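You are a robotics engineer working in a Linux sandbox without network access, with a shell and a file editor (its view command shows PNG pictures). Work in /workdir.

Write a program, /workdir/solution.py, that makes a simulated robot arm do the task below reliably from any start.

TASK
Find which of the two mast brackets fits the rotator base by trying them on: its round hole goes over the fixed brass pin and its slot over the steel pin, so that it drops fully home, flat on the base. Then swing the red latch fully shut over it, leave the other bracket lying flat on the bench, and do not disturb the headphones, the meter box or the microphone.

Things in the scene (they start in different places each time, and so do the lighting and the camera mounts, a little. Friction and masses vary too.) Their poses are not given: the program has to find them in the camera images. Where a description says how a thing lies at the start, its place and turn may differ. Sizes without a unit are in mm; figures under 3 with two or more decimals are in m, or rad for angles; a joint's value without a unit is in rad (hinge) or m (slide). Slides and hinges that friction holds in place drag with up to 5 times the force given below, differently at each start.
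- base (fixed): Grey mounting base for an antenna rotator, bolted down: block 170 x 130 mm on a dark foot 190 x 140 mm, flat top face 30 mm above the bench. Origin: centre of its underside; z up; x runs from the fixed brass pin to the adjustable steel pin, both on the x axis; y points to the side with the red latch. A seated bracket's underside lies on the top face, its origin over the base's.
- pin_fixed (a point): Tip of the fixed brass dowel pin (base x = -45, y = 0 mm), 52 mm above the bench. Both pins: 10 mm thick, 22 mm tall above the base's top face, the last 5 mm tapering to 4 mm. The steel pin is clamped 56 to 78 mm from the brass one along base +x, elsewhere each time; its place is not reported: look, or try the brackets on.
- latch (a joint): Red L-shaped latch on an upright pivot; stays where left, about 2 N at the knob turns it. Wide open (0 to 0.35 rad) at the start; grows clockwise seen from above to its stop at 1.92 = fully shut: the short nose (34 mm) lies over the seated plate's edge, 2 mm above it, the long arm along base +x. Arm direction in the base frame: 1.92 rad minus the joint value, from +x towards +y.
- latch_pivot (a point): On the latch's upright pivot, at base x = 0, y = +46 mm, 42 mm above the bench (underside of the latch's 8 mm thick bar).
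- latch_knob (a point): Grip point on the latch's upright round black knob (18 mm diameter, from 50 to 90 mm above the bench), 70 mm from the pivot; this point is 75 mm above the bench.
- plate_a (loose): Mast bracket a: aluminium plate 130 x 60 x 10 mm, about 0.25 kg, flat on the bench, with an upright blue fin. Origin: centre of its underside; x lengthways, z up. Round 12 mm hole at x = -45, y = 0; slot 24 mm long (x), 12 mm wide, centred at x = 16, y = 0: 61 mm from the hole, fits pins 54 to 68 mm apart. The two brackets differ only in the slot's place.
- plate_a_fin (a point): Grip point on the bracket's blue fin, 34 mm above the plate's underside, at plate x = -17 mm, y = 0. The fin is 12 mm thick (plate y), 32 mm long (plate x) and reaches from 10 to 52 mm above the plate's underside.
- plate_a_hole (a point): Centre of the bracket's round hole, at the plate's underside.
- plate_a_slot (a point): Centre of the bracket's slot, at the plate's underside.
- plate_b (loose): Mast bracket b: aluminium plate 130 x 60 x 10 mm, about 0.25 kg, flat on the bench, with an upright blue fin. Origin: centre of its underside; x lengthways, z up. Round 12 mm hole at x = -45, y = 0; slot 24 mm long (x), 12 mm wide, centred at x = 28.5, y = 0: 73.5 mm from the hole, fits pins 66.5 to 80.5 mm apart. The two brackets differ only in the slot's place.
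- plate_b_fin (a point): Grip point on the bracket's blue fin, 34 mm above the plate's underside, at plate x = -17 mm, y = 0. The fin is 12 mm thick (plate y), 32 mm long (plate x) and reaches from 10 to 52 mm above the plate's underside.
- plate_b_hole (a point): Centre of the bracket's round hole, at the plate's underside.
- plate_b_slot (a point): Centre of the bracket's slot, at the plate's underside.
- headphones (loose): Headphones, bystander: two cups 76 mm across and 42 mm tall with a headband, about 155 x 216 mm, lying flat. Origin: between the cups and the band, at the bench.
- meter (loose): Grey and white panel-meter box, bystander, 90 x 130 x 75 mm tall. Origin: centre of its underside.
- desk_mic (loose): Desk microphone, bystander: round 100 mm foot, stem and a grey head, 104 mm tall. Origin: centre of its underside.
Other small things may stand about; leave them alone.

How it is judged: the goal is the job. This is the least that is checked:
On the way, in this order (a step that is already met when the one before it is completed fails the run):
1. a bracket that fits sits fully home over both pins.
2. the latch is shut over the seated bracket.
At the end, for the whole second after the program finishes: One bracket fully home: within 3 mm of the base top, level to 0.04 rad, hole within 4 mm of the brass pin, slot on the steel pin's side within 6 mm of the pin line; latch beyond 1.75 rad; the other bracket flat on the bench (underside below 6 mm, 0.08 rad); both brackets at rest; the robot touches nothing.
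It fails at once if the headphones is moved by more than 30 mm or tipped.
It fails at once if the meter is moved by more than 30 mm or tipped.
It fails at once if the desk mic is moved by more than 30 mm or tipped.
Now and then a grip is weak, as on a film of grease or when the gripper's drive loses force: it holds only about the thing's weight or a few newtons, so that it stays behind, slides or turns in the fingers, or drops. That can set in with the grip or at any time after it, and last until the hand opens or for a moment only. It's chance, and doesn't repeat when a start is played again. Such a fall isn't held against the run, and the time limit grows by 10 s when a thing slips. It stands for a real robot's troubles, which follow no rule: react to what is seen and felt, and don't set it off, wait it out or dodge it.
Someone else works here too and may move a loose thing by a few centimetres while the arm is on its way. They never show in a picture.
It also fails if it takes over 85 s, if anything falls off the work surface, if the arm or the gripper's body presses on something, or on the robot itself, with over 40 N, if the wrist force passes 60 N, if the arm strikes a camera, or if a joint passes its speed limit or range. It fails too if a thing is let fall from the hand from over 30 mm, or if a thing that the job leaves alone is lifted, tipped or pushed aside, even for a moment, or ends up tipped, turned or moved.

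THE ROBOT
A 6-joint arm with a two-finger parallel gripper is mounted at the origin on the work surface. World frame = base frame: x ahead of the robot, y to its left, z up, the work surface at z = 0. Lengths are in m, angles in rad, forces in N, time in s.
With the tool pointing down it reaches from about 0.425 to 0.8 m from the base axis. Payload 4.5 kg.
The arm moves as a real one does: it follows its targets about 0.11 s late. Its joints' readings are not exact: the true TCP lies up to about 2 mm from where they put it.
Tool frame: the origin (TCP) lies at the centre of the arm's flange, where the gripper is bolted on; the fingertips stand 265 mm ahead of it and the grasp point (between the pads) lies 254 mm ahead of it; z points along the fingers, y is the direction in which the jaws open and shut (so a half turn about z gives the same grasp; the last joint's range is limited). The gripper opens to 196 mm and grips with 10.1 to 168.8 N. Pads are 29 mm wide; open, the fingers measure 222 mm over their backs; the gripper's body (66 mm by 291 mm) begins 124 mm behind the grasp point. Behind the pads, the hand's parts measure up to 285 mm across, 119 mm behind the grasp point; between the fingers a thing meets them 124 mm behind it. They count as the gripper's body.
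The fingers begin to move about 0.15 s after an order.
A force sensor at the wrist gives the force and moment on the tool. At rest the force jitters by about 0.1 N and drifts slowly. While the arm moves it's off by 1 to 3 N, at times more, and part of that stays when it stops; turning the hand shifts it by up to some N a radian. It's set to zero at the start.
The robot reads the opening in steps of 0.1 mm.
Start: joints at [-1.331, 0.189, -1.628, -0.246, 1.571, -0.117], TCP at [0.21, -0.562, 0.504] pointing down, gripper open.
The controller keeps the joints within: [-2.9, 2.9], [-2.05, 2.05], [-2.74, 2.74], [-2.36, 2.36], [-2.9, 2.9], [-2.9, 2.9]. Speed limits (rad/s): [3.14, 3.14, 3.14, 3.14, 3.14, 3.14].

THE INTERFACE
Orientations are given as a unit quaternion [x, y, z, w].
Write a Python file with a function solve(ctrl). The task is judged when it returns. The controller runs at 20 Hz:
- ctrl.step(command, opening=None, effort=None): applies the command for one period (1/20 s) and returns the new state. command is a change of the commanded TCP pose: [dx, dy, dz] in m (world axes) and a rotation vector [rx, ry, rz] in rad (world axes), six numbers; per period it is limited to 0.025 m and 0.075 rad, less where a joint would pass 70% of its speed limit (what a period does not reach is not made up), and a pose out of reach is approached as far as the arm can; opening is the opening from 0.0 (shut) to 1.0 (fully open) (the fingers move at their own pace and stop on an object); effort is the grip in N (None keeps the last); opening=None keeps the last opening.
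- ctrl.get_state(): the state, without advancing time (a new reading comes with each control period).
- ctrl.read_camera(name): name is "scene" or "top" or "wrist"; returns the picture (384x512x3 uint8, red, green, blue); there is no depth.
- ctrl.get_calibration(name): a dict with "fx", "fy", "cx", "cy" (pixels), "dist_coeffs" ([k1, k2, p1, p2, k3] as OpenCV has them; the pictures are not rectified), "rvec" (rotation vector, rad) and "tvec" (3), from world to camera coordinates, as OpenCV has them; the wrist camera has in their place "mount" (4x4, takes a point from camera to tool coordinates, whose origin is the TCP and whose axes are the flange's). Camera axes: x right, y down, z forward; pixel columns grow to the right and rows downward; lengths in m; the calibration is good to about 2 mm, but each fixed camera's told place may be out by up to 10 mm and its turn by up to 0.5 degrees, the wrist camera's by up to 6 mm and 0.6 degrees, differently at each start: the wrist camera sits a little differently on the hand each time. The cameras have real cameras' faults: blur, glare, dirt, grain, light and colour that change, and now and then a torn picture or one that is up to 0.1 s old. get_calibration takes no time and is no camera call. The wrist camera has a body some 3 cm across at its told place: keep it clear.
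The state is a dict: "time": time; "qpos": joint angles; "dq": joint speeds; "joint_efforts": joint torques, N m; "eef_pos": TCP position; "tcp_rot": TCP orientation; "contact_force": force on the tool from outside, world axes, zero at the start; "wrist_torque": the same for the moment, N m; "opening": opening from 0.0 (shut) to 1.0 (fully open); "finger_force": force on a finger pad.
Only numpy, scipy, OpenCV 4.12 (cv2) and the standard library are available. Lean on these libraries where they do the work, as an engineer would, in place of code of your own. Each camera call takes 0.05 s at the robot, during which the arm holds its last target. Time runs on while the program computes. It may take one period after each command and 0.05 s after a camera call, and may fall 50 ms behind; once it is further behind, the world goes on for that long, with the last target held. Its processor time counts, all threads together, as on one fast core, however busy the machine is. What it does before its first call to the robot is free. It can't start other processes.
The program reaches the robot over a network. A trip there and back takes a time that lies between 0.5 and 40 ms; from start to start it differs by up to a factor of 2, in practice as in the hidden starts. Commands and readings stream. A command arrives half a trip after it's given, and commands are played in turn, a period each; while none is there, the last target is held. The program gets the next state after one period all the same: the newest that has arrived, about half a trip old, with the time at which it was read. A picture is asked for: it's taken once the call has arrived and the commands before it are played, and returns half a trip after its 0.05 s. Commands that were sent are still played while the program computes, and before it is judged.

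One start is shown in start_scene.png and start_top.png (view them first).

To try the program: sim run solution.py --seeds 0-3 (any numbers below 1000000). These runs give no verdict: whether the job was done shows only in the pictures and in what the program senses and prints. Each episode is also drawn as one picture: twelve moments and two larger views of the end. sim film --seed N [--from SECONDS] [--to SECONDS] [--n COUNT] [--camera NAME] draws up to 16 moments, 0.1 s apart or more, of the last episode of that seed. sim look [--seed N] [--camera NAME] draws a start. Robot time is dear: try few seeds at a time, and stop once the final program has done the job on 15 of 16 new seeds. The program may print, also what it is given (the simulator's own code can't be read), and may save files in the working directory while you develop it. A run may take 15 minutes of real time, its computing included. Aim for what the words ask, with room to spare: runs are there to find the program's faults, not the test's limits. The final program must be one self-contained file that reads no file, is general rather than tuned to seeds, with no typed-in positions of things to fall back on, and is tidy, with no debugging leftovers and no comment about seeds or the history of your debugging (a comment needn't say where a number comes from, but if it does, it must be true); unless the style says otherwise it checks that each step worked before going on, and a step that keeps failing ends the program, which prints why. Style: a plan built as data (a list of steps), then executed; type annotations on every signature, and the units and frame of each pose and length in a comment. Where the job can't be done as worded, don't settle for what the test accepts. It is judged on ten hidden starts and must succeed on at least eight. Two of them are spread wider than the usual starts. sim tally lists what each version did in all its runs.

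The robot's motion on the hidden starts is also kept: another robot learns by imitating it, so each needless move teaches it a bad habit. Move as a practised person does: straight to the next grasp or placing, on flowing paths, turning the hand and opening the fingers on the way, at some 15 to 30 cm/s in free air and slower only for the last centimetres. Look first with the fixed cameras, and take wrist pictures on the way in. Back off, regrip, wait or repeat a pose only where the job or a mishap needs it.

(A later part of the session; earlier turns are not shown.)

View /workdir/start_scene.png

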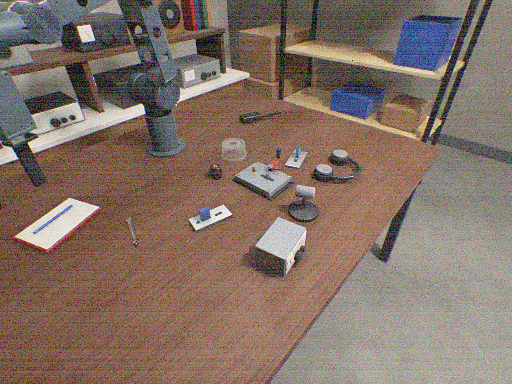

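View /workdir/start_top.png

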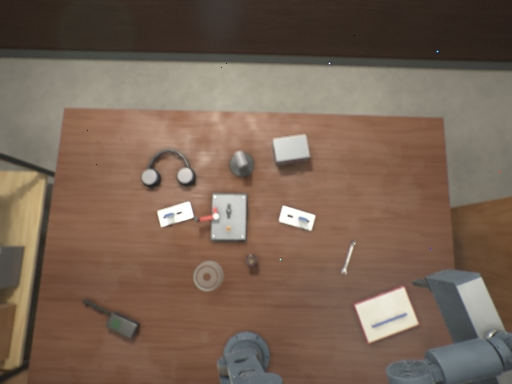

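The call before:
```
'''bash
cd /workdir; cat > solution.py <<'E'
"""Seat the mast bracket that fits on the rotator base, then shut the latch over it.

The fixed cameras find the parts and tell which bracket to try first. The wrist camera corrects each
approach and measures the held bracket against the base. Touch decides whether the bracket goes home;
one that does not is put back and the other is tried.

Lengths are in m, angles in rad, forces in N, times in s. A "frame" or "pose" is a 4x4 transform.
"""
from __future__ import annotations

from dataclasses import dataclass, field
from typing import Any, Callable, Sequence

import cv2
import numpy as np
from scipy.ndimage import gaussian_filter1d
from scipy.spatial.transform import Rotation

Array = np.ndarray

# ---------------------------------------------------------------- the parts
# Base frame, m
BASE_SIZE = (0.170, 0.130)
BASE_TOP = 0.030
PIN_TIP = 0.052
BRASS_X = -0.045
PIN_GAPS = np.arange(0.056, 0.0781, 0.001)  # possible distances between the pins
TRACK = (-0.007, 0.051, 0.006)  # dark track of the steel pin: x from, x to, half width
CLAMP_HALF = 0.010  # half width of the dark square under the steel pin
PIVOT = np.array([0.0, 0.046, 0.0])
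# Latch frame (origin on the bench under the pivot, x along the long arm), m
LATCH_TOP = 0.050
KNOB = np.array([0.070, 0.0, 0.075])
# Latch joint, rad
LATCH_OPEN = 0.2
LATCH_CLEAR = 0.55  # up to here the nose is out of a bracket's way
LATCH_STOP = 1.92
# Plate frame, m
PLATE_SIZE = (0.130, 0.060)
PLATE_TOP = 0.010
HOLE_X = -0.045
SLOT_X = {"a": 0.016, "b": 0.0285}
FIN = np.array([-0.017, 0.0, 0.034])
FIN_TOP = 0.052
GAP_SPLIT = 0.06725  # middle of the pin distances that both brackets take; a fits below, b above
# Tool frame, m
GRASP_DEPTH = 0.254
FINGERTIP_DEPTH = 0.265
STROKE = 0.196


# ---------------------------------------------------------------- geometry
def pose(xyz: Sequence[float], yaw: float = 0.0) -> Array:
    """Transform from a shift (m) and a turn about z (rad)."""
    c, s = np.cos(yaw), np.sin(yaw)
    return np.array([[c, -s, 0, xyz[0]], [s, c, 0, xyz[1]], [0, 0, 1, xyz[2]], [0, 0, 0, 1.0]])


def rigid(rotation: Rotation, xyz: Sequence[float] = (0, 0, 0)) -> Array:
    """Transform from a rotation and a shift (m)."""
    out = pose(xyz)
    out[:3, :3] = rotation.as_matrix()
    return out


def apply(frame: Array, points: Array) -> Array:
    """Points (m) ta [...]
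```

```text
seed 0: ran (46.07 s, 0.18 s of it while the program computed)
  peaks (forces smoothed over 0.04 s; joint_speed as a share of its limit): {'wrist_N': 12.93, 'joint_speed': 0.35}
  printed:
    0.00 > survey h 249.0 gh 34.0 latch 0.00 twist -0.12
    the pins look 74.6 mm apart: trying bracket b first
    0.10 > pick h 249.0 gh 34.0 latch 0.30 twist -0.12
      4.29 pick48 [465.9 353.6  12.6] rpy [-0.    -0.     2.548] sup 0.83 sp [0.7 0.1 3.2] z 154 dr 0.331
      4.54 pick48 [466.3 354.8  15.6] rpy [-0.     0.     2.554] sup 1.00 sp [0.3 0.1 4. ] z 124 dr 0.175
      4.79 pick48 [467.7 354.4  10.6] rpy [ 0.    -0.     2.552] sup 1.00 sp [0.4 0.2 5. ] z 88 dr 0.014
      5.64 measure_grip58 [-1.5 -1.3  0.2] rpy [-0.    -0.045  0.009] sup 0.94 sp [0.9 0.2 4.6] z 34 dr 0.000
    5.64 > carry h 35.3 gh 35.3 latch 0.30 twist -2.05
      6.20 measure_grip58 [-2.2 -1.3  0.2] rpy [-0.    -0.09   0.009] sup 0.94 sp [0.8 0.2 4.6] z 111 dr 0.001
      6.75 measure_grip58 [-1.4 -1.2 -0.2] rpy [-0.    -0.081  0.011] sup 0.94 sp [0.8 0.3 4.9] z 150 dr 0.249
      7.30 measure_grip58 [-1.7 -0.9 -0.7] rpy [-0.    -0.074  0.008] sup 0.97 sp [0.8 0.2 4.7] z 150 dr 0.258
      7.85 measure_grip58 [-2.4 -0.7  0.4] rpy [-0.    -0.088  0.008] sup 0.89 sp [0.9 0.3 5.1] z 150 dr 0.250
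      8.41 measure_grip58 [-2.9  0.1  3.1] rpy [ 0.001 -0.139  0.002] sup 0.63 sp [0.9 0.3 5.4] z 150 dr 0.243
    8.4 s, carry: the bracket slid or turned in the fingers
    8.41 > put back h 150.5 gh 35.3 latch 0.30 twist -0.14
      12.71 put_back48 [470.  357.2   7.6] rpy [-0.    -0.     2.562] sup 1.00 sp [0.4 0.2 5.3] z 34 dr 0.002
    12.71 > pick h 34.8 gh 35.3 latch 0.30 twist -2.05
      13.21 measure_grip58 [-2.  -1.2  0.2] rpy [-0.    -0.057  0.004] sup 1.00 sp [0.9 0.2 4.5] z 34 dr 0.000
    13.21 > carry h 34.6 gh 34.6 latch 0.30 twist -2.06
      13.76 measure_grip58 [-2.8 -1.2 -0.4] rpy [-0.    -0.109  0.006] sup 1.00 sp [0.8 0.2 4.6] z 111 dr 0.001
      14.32 measure_grip58 [-1.8 -1.   0.3] rpy [-0.    -0.076  0.005] sup 1.00 sp [0.8 0.2 4.7] z 150 dr 0.250
      14.87 measure_grip58 [-2.2 -0.8  0.2] rpy [-0.    -0.079  0.004] sup 1.00 sp [0.8 0.2 4.6] z 150 dr 0.259
      15.42 measure_grip58 [-2.9 -0.5  2.4] rpy [ 0.    -0.118  0.002] sup 0.82 sp [0.9 0.3 5.3] z 150 dr 0.251
      15.97 measure_grip58 [-3.2  0.   3.2] rpy [ 0.    -0.137  0.002] sup 0.71 sp [0.8 0.3 5.2] z 150 dr 0.244
    16.0 s, carry: the bracket slid or turned in the fingers
    15.97 > put back h 150.9 gh 34.6 latch 0.30 twist -0.15
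      20.32 put_back48 [470.1 357.7   7.9] rpy [-0.    -0.     2.563] sup 1.00 sp [0.4 0.2 5.3] z 33 dr 0.003
    20.32 > pick h 33.8 gh 34.6 latch 0.30 twist -2.05
      20.88 measure_grip58 [-1.6 -1.3  0.1] rpy [-0.    -0.056  0.007] sup 1.00 sp [0.9 0.2 4.7] z 34 dr 0.001
    20.88 > carry h 34.7 gh 34.7 latch 0.30 twist -2.06
      21.43 measure_grip58 [-2.3 -1.2 -0. ] rpy [-0.    -0.102  0.006] sup 0.94 sp [0.8 0.2 4.6] z 111 dr 0.001
      21.98 measure_grip58 [-1.1 -1.1  0.8] rpy [-0.    -0.071  0.007] sup 0.94 sp [0.9 0.3 5. ] z 150 dr 0.250
      22.52 measure_grip58 [-1.8 -0.9  0.1] rpy [-0.    -0.091  0.007] sup 0.94 sp [0.8 0.2 4.5] z 150 dr 0.259
      23.08 measure_grip58 [-2.8 -0.5  2.7] rpy [-0.    -0.124  0.006] sup 0.76 sp [0.9 0.3 5.6] z 150 dr 0.252
      23.63 measure_grip58 [-3.1  0.1  2.5] rpy [ 0.    -0.164  0.003] sup 0.63 sp [0.9 0.3 6. ] z 150 dr 0.244
    23.6 s, carry: the bracket slid or turned in the fingers
    23.63 > put back h 150.9 gh 34.7 latch 0.30 twist -0.15
      28.03 put_back48 [470.  357.4   7.4] rpy [-0.    -0.     2.566] sup 1.00 sp [0.4 0.2 5.2] z 33 dr 0.001
    28.03 > pick h 34.4 gh 34.7 latch 0.30 twist -2.05
      28.58 measure_grip58 [-1.4 -1.2  0.2] rpy [-0.    -0.055  0.005] sup 1.00 sp [0.9 0.2 4.6] z 34 dr 0.000
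    28.58 > carry h 34.5 gh 34.5 latch 0.30 twist -2.06
      29.14 measure_grip58 [-2.1 -1.2  0.3] rpy [-0.    -0.095  0.005] sup 0.94 sp [0.8 0.2 4.5] z 111 dr 0.001
      29.69 measure_grip58 [-0.9 -1.1  1. ] rpy [-0.    -0.069  0.007] sup 0.94 sp [0.9 0.3 4.9] z 150 dr 0.250
      30.24 measure_grip58 [-1.4 -0.9  0.6] rpy [-0.    -0.082  0.006] sup 0.94 sp [0.8 0.2 4.5] z 150 dr 0.259
      30.79 measure_grip58 [-2.3 -0.7  4. ] rpy [-0.    -0.124  0.007] sup 0.71 sp [0.9 0.3 5.1] z 150 dr 0.251
    30.8 s, carry: the bracket slid or turned in the fingers
    30.79 > put back h 150.9 gh 34.5 latch 0.30 twist -0.70
      34.54 put_back48 [469.6 356.8   7.5] rpy [-0.   -0.    2.56] sup 1.00 sp [0.4 0.2 5. ] z 33 dr 0.001
    34.54 > pick h 34.2 gh 34.5 latch 0.30 twist -2.05
      35.10 measure_grip58 [-1.4 -1.2  0.3] rpy [-0.    -0.054  0.006] sup 1.00 sp [0.9 0.2 4.6] z 34 dr 0.001
    35.10 > carry h 34.5 gh 34.5 latch 0.30 twist -2.05
      35.65 measure_grip58 [-2.2 -1.2  0.2] rpy [-0.    -0.096  0.005] sup 0.94 sp [0.8 0.2 4.5] z 111 dr 0.001
      36.20 measure_grip58 [-1.1 -1.1  0.4] rpy [-0.    -0.07   0.006] sup 0.94 sp [0.8 0.3 4.8] z 150 dr 0.250
      36.75 measure_grip58 [-1.6 -0.9  0.1] rpy [-0.    -0.083  0.005] sup 0.94 sp [0.8 0.2 4.6] z 150 dr 0.259
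      37.31 measure_grip58 [-2.4 -0.6  4.5] rpy [-0.    -0.133  0.006] sup 0.71 sp [0.9 0.3 5. ] z 150 dr 0.251
    37.3 s, carry: the bracket slid or turned in the fingers
    37.31 > put back h 150.9 gh 34.5 latch 0.30 twist -0.69
      41.06 put_back48 [469.6 356.7   7.1] rpy [-0.    -0.     2.561] sup 1.00 sp [0.4 0.2 5.3] z 33 dr 0.001
    41.06 > pick h 34.1 gh 34.5 latch 0.30 twist -2.05
      41.61 measure_grip58 [-1.5 -1.3  0.5] rpy [-0.    -0.056  0.006] sup 0.97 sp [0.9 0.2 4.7] z 34 dr 0.001
    41.61 > carry h 34.5 gh 34.5 latch 0.30 twist -2.06
      42.16 measure_grip58 [-2.3 -1.2  0.4] rpy [-0.    -0.1    0.005] sup 0.94 sp [0.8 0.2 4.6] z 111 dr 0.001
      42.72 measure_grip58 [-1.1 -1.1  1.1] rpy [-0.    -0.079  0.007] sup 0.94 sp [0.8 0.3 5. ] z 150 dr 0.250
      43.27 measure_grip58 [-1.8 -0.9 -0.1] rpy [-0.    -0.088  0.005] sup 0.94 sp [0.8 0.2 4.6] z 150 dr 0.258
      43.82 measure_grip58 [-2.6 -0.5  2.6] rpy [-0.    -0.109  0.004] sup 0.76 sp [1.  0.3 5.7] z 150 dr 0.251
      44.37 measure_grip58 [-3.   0.   2.6] rpy [ 0.    -0.161  0.003] sup 0.64 sp [0.9 0.3 5.8] z 150 dr 0.244
    44.4 s, carry: the bracket slid or turned in the fingers
    giving up: the step 'carry' keeps failing
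    log data/run_5616.pkl
seed 1: ran (16.47 s, 0.18 s of it while the program computed)
  peaks (forces smoothed over 0.04 s; joint_speed as a share of its limit): {'wrist_N': 20.61, 'joint_speed': 0.52}
  printed:
    0.00 > survey h 249.0 gh 34.0 latch 0.00 twist -0.12
    the pins look 63.7 mm apart: trying bracket a first
    0.11 > pick h 249.0 gh 34.0 latch 0.16 twist -0.12
      2.89 pick48 [ 600.4 -264.3    1.3] rpy [ 0.    -0.     2.351] sup 0.97 sp [0.4 0.2 4. ] z 155 dr 0.293
      3.14 pick48 [ 601.3 -265.1    3.5] rpy [0.    0.    2.343] sup 1.00 sp [0.7 0.3 6.6] z 126 dr 0.178
      3.39 pick48 [ 602.  -265.5    2. ] rpy [-0.     0.     2.339] sup 1.00 sp [0.7 0.3 6.6] z 103 dr 0.068
      3.65 pick48 [ 602.1 -265.2    2.8] rpy [ 0.    -0.     2.343] sup 1.00 sp [0.5 0.2 5.5] z 81 dr 0.068
      3.90 pick48 [ 602.3 -265.7    1.9] rpy [-0.     0.     2.344] sup 1.00 sp [0.4 0.2 5. ] z 75 dr 0.003
      4.80 measure_grip58 [0.5 4.1 4.5] rpy [ 0.    -0.019 -0.001] sup 0.94 sp [0.9 0.2 4.3] z 34 dr 0.000
    4.80 > carry h 35.2 gh 35.2 latch 0.16 twist -2.87
      5.35 measure_grip58 [1.  4.  6.4] rpy [-0.    -0.001  0.   ] sup 0.94 sp [0.9 0.2 4.1] z 111 dr 0.001
      5.91 measure_grip58 [1.3 4.1 6.2] rpy [-0.     0.004 -0.004] sup 0.94 sp [1.  0.2 4.5] z 150 dr 0.271
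      6.46 measure_grip58 [-0.5  4.1  4.9] rpy [-0.    -0.007 -0.003] sup 0.94 sp [0.9 0.2 4.5] z 150 dr 0.276
      7.01 measure_grip58 [-1.5  4.6  2.3] rpy [ 0.    -0.039 -0.006] sup 0.88 sp [1.  0.3 4.8] z 149 dr 0.262
      7.22 measure_grip58 [-0.   4.7  1.1] rpy [ 0.    -0.042 -0.009] sup 0.78 sp [1.  0.3 5.3] z 135 dr 0.153
      7.22 carry74 [538.7 -27.3  -0.8] rpy [0.    0.    0.361] sup 0.96 sp [0.4 0.1 2.2] z 135 dr 0.153
      7.42 measure_grip58 [-0.4  4.6  2.7] rpy [ 0.    -0.01  -0.008] sup 0.69 sp [1.  0.3 5.2] z 110 dr 0.063
      7.42 carry74 [539.1 -26.9  -1.5] rpy [-0.     0.     0.361] sup 0.94 sp [0.3 0.1 2.1] z 110 dr 0.063
      7.62 measure_grip58 [0.1 4.5 3.7] rpy [ 0.     0.008 -0.008] sup 0.80 sp [0.9 0.2 4.8] z 96 dr 0.032
      7.62 carry74 [539.6 -26.9  -1.4] rpy [-0.    -0.     0.361] sup 0.96 sp [0.3 0.1 2. ] z 96 dr 0.032
      7.82 measure_grip58 [0.3 4.3 3.8] rpy [ 0.     0.016 -0.005] sup 0.83 sp [0.9 0.2 4.5] z 93 dr 0.030
      7.82 carry74 [539.5 -27.   -1.3] rpy [-0.    -0.     0.361] sup 0.96 sp [0.3 0.1 2.1] z 93 dr 0.030
      8.03 measure_grip58 [0.3 4.3 3.8] rpy [ 0.     0.017 -0.004] sup 0.89 sp [0.9 0.2 4.5] z 93 dr 0.002
      8.03 carry74 [539.6 -27.   -1.4] rpy [-0.    -0.     0.363] sup 0.94 sp [0.3 0.1 2.1] z 93 dr 0.002
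    8.07 > try on h 94.0 gh 35.2 latch 0.16 twist -0.57
    9.78 > reach knob h 65.2 gh 35.2 latch 0.16 twist -0.57
      10.18 reach_knob74 [539.1 -27.3   4.4] rpy [ 0.    -0.     0.363] sup 0.75 sp [0.3 0.1 2.8] z 106 dr 0.001
      10.18 reach_knob58 [539.5 -28.1  40.5] rpy [-0.123  0.145  0.348] sup 0.97 sp [0.4 0.5 6.4] z 106 dr 0.001
      latch [ 0.16 67.32]
    12.18 > shut latch h 78.9 gh 35.2 latch 0.16 twist -2.13
    14.38 > withdraw h 78.8 gh 35.2 latch 1.92 twist -0.35
      15.18 withdraw74 [538.8 -26.    0.2] rpy [-0.     0.     0.358] sup 1.00 sp [0.9 0.4 3.6] z 151 dr 0.144
      latch [ 1.92 70.73]
    done: bracket a is home and the latch stands at 1.92 rad
    log data/run_62682.pkl
seed 2: ran (17.77 s, 0.16 s of it while the program computed)
  peaks (forces smoothed over 0.04 s; joint_speed as a share of its limit): {'wrist_N': 19.53, 'joint_speed': 0.39}
  printed:
    0.00 > survey h 249.0 gh 34.0 latch 0.00 twist -0.12
    the pins look 69.5 mm apart: trying bracket b first
    0.11 > pick h 249.0 gh 34.0 latch 0.24 twist -0.12
      4.02 pick48 [461.3 291.3  12.4] rpy [-0.   -0.    2.56] sup 0.98 sp [0.2 0.1 3.3] z 154 dr 0.335
      4.27 pick48 [461.7 291.6   0.6] rpy [-0.    -0.     2.559] sup 1.00 sp [0.3 0.2 4.5] z 124 dr 0.174
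      4.53 pick48 [462.1 291.3   5.3] rpy [ 0.    -0.     2.556] sup 1.00 sp [0.4 0.2 5.3] z 88 dr 0.010
      5.38 measure_grip58 [-1.2 -1.7 -2.2] rpy [-0.    -0.035  0.003] sup 1.00 sp [0.9 0.2 4.6] z 34 dr 0.001
    5.38 > carry h 35.3 gh 35.3 latch 0.24 twist -2.15
      5.93 measure_grip58 [-1.8 -1.8 -3.3] rpy [-0.    -0.068  0.004] sup 1.00 sp [0.8 0.2 4.6] z 111 dr 0.001
      6.48 measure_grip58 [-1.7 -1.7 -3.5] rpy [-0.    -0.07   0.003] sup 1.00 sp [0.8 0.2 4.6] z 150 dr 0.177
      7.03 measure_grip58 [-1.2 -1.6 -3.3] rpy [-0.    -0.073  0.004] sup 1.00 sp [0.8 0.2 4.7] z 150 dr 0.186
      7.59 measure_grip58 [-1.2 -1.4 -3.1] rpy [ 0.    -0.067  0.   ] sup 1.00 sp [0.9 0.3 4.8] z 150 dr 0.183
      8.14 measure_grip58 [-1.7 -1.3 -2.5] rpy [ 0.    -0.077  0.001] sup 0.86 sp [1.  0.3 6.3] z 150 dr 0.181
      8.39 measure_grip58 [-1.  -1.6 -0.5] rpy [-0.    -0.051  0.005] sup 0.74 sp [1.  0.3 5.4] z 141 dr 0.157
      8.39 carry74 [481.6  68.4  -2.3] rpy [-0.    -0.    -0.339] sup 0.97 sp [0.5 0.5 3.4] z 141 dr 0.157
      8.60 measure_grip58 [ 4.  -1.  -1.9] rpy [ 0.    -0.065 -0.   ] sup 0.47 sp [ 1.6  0.4 10.5] z 120 dr 0.121
      8.60 carry74 [482.1  70.4   1. ] rpy [ 0.    -0.    -0.326] sup 0.95 sp [0.5 0.2 2.5] z 120 dr 0.121
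      8.80 measure_grip58 [-1.5 -1.2 -2.4] rpy [ 0.    -0.055  0.001] sup 0.63 sp [1.3 0.4 8.8] z 100 dr 0.064
      8.80 carry74 [481.8  69.7  -2.7] rpy [ 0.    -0.    -0.332] sup 0.96 sp [0.4 0.1 2.1] z 100 dr 0.064
      9.01 measure_grip58 [-1.5 -1.3 -2.9] rpy [ 0.    -0.046  0.002] sup 0.74 sp [1.3 0.3 7.6] z 93 dr 0.024
      9.01 carry74 [482.   69.7  -2.8] rpy [ 0.   -0.   -0.33] sup 0.96 sp [0.3 0.1 2. ] z 93 dr 0.024
      9.21 measure_grip58 [-1.5 -1.3 -2.8] rpy [-0.    -0.051  0.003] sup 0.71 sp [1.3 0.3 7.9] z 93 dr 0.014
      9.21 carry74 [481.9  69.6  -2.6] rpy [ 0.    -0.    -0.331] sup 0.96 sp [0.3 0.1 2. ] z 93 dr 0.014
    9.26 > try on h 93.6 gh 35.3 latch 0.24 twist 0.35
    10.96 > reach knob h 65.2 gh 35.3 latch 0.24 twist 0.35
      11.36 reach_knob74 [481.8  69.6  -2.5] rpy [-0.   -0.   -0.33] sup 0.95 sp [0.3 0.1 2.3] z 106 dr 0.002
      11.36 reach_knob58 [483.8  68.3  29.9] rpy [-0.075 -0.112 -0.342] sup 1.00 sp [0.7 0.6 5.9] z 106 dr 0.002
      latch [ 0.28 73.59]
    13.31 > shut latch h 77.4 gh 35.3 latch 0.28 twist -1.10
    15.56 > withdraw h 77.1 gh 35.3 latch 1.92 twist 0.48
      16.47 withdraw74 [482.1  71.5   2.9] rpy [ 0.    -0.    -0.333] sup 0.97 sp [0.8 0.4 3.2] z 150 dr 0.121
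      latch [ 1.92 76.66]
    done: bracket b is home and the latch stands at 1.92 rad
    log data/run_3721.pkl
seed 0 drawn, picture: /workdir/pics/film_6_0.png
seed 1 drawn, picture: /workdir/pics/film_6_1.png
seed 2 drawn, picture: /workdir/pics/film_6_2.png
3 run
```

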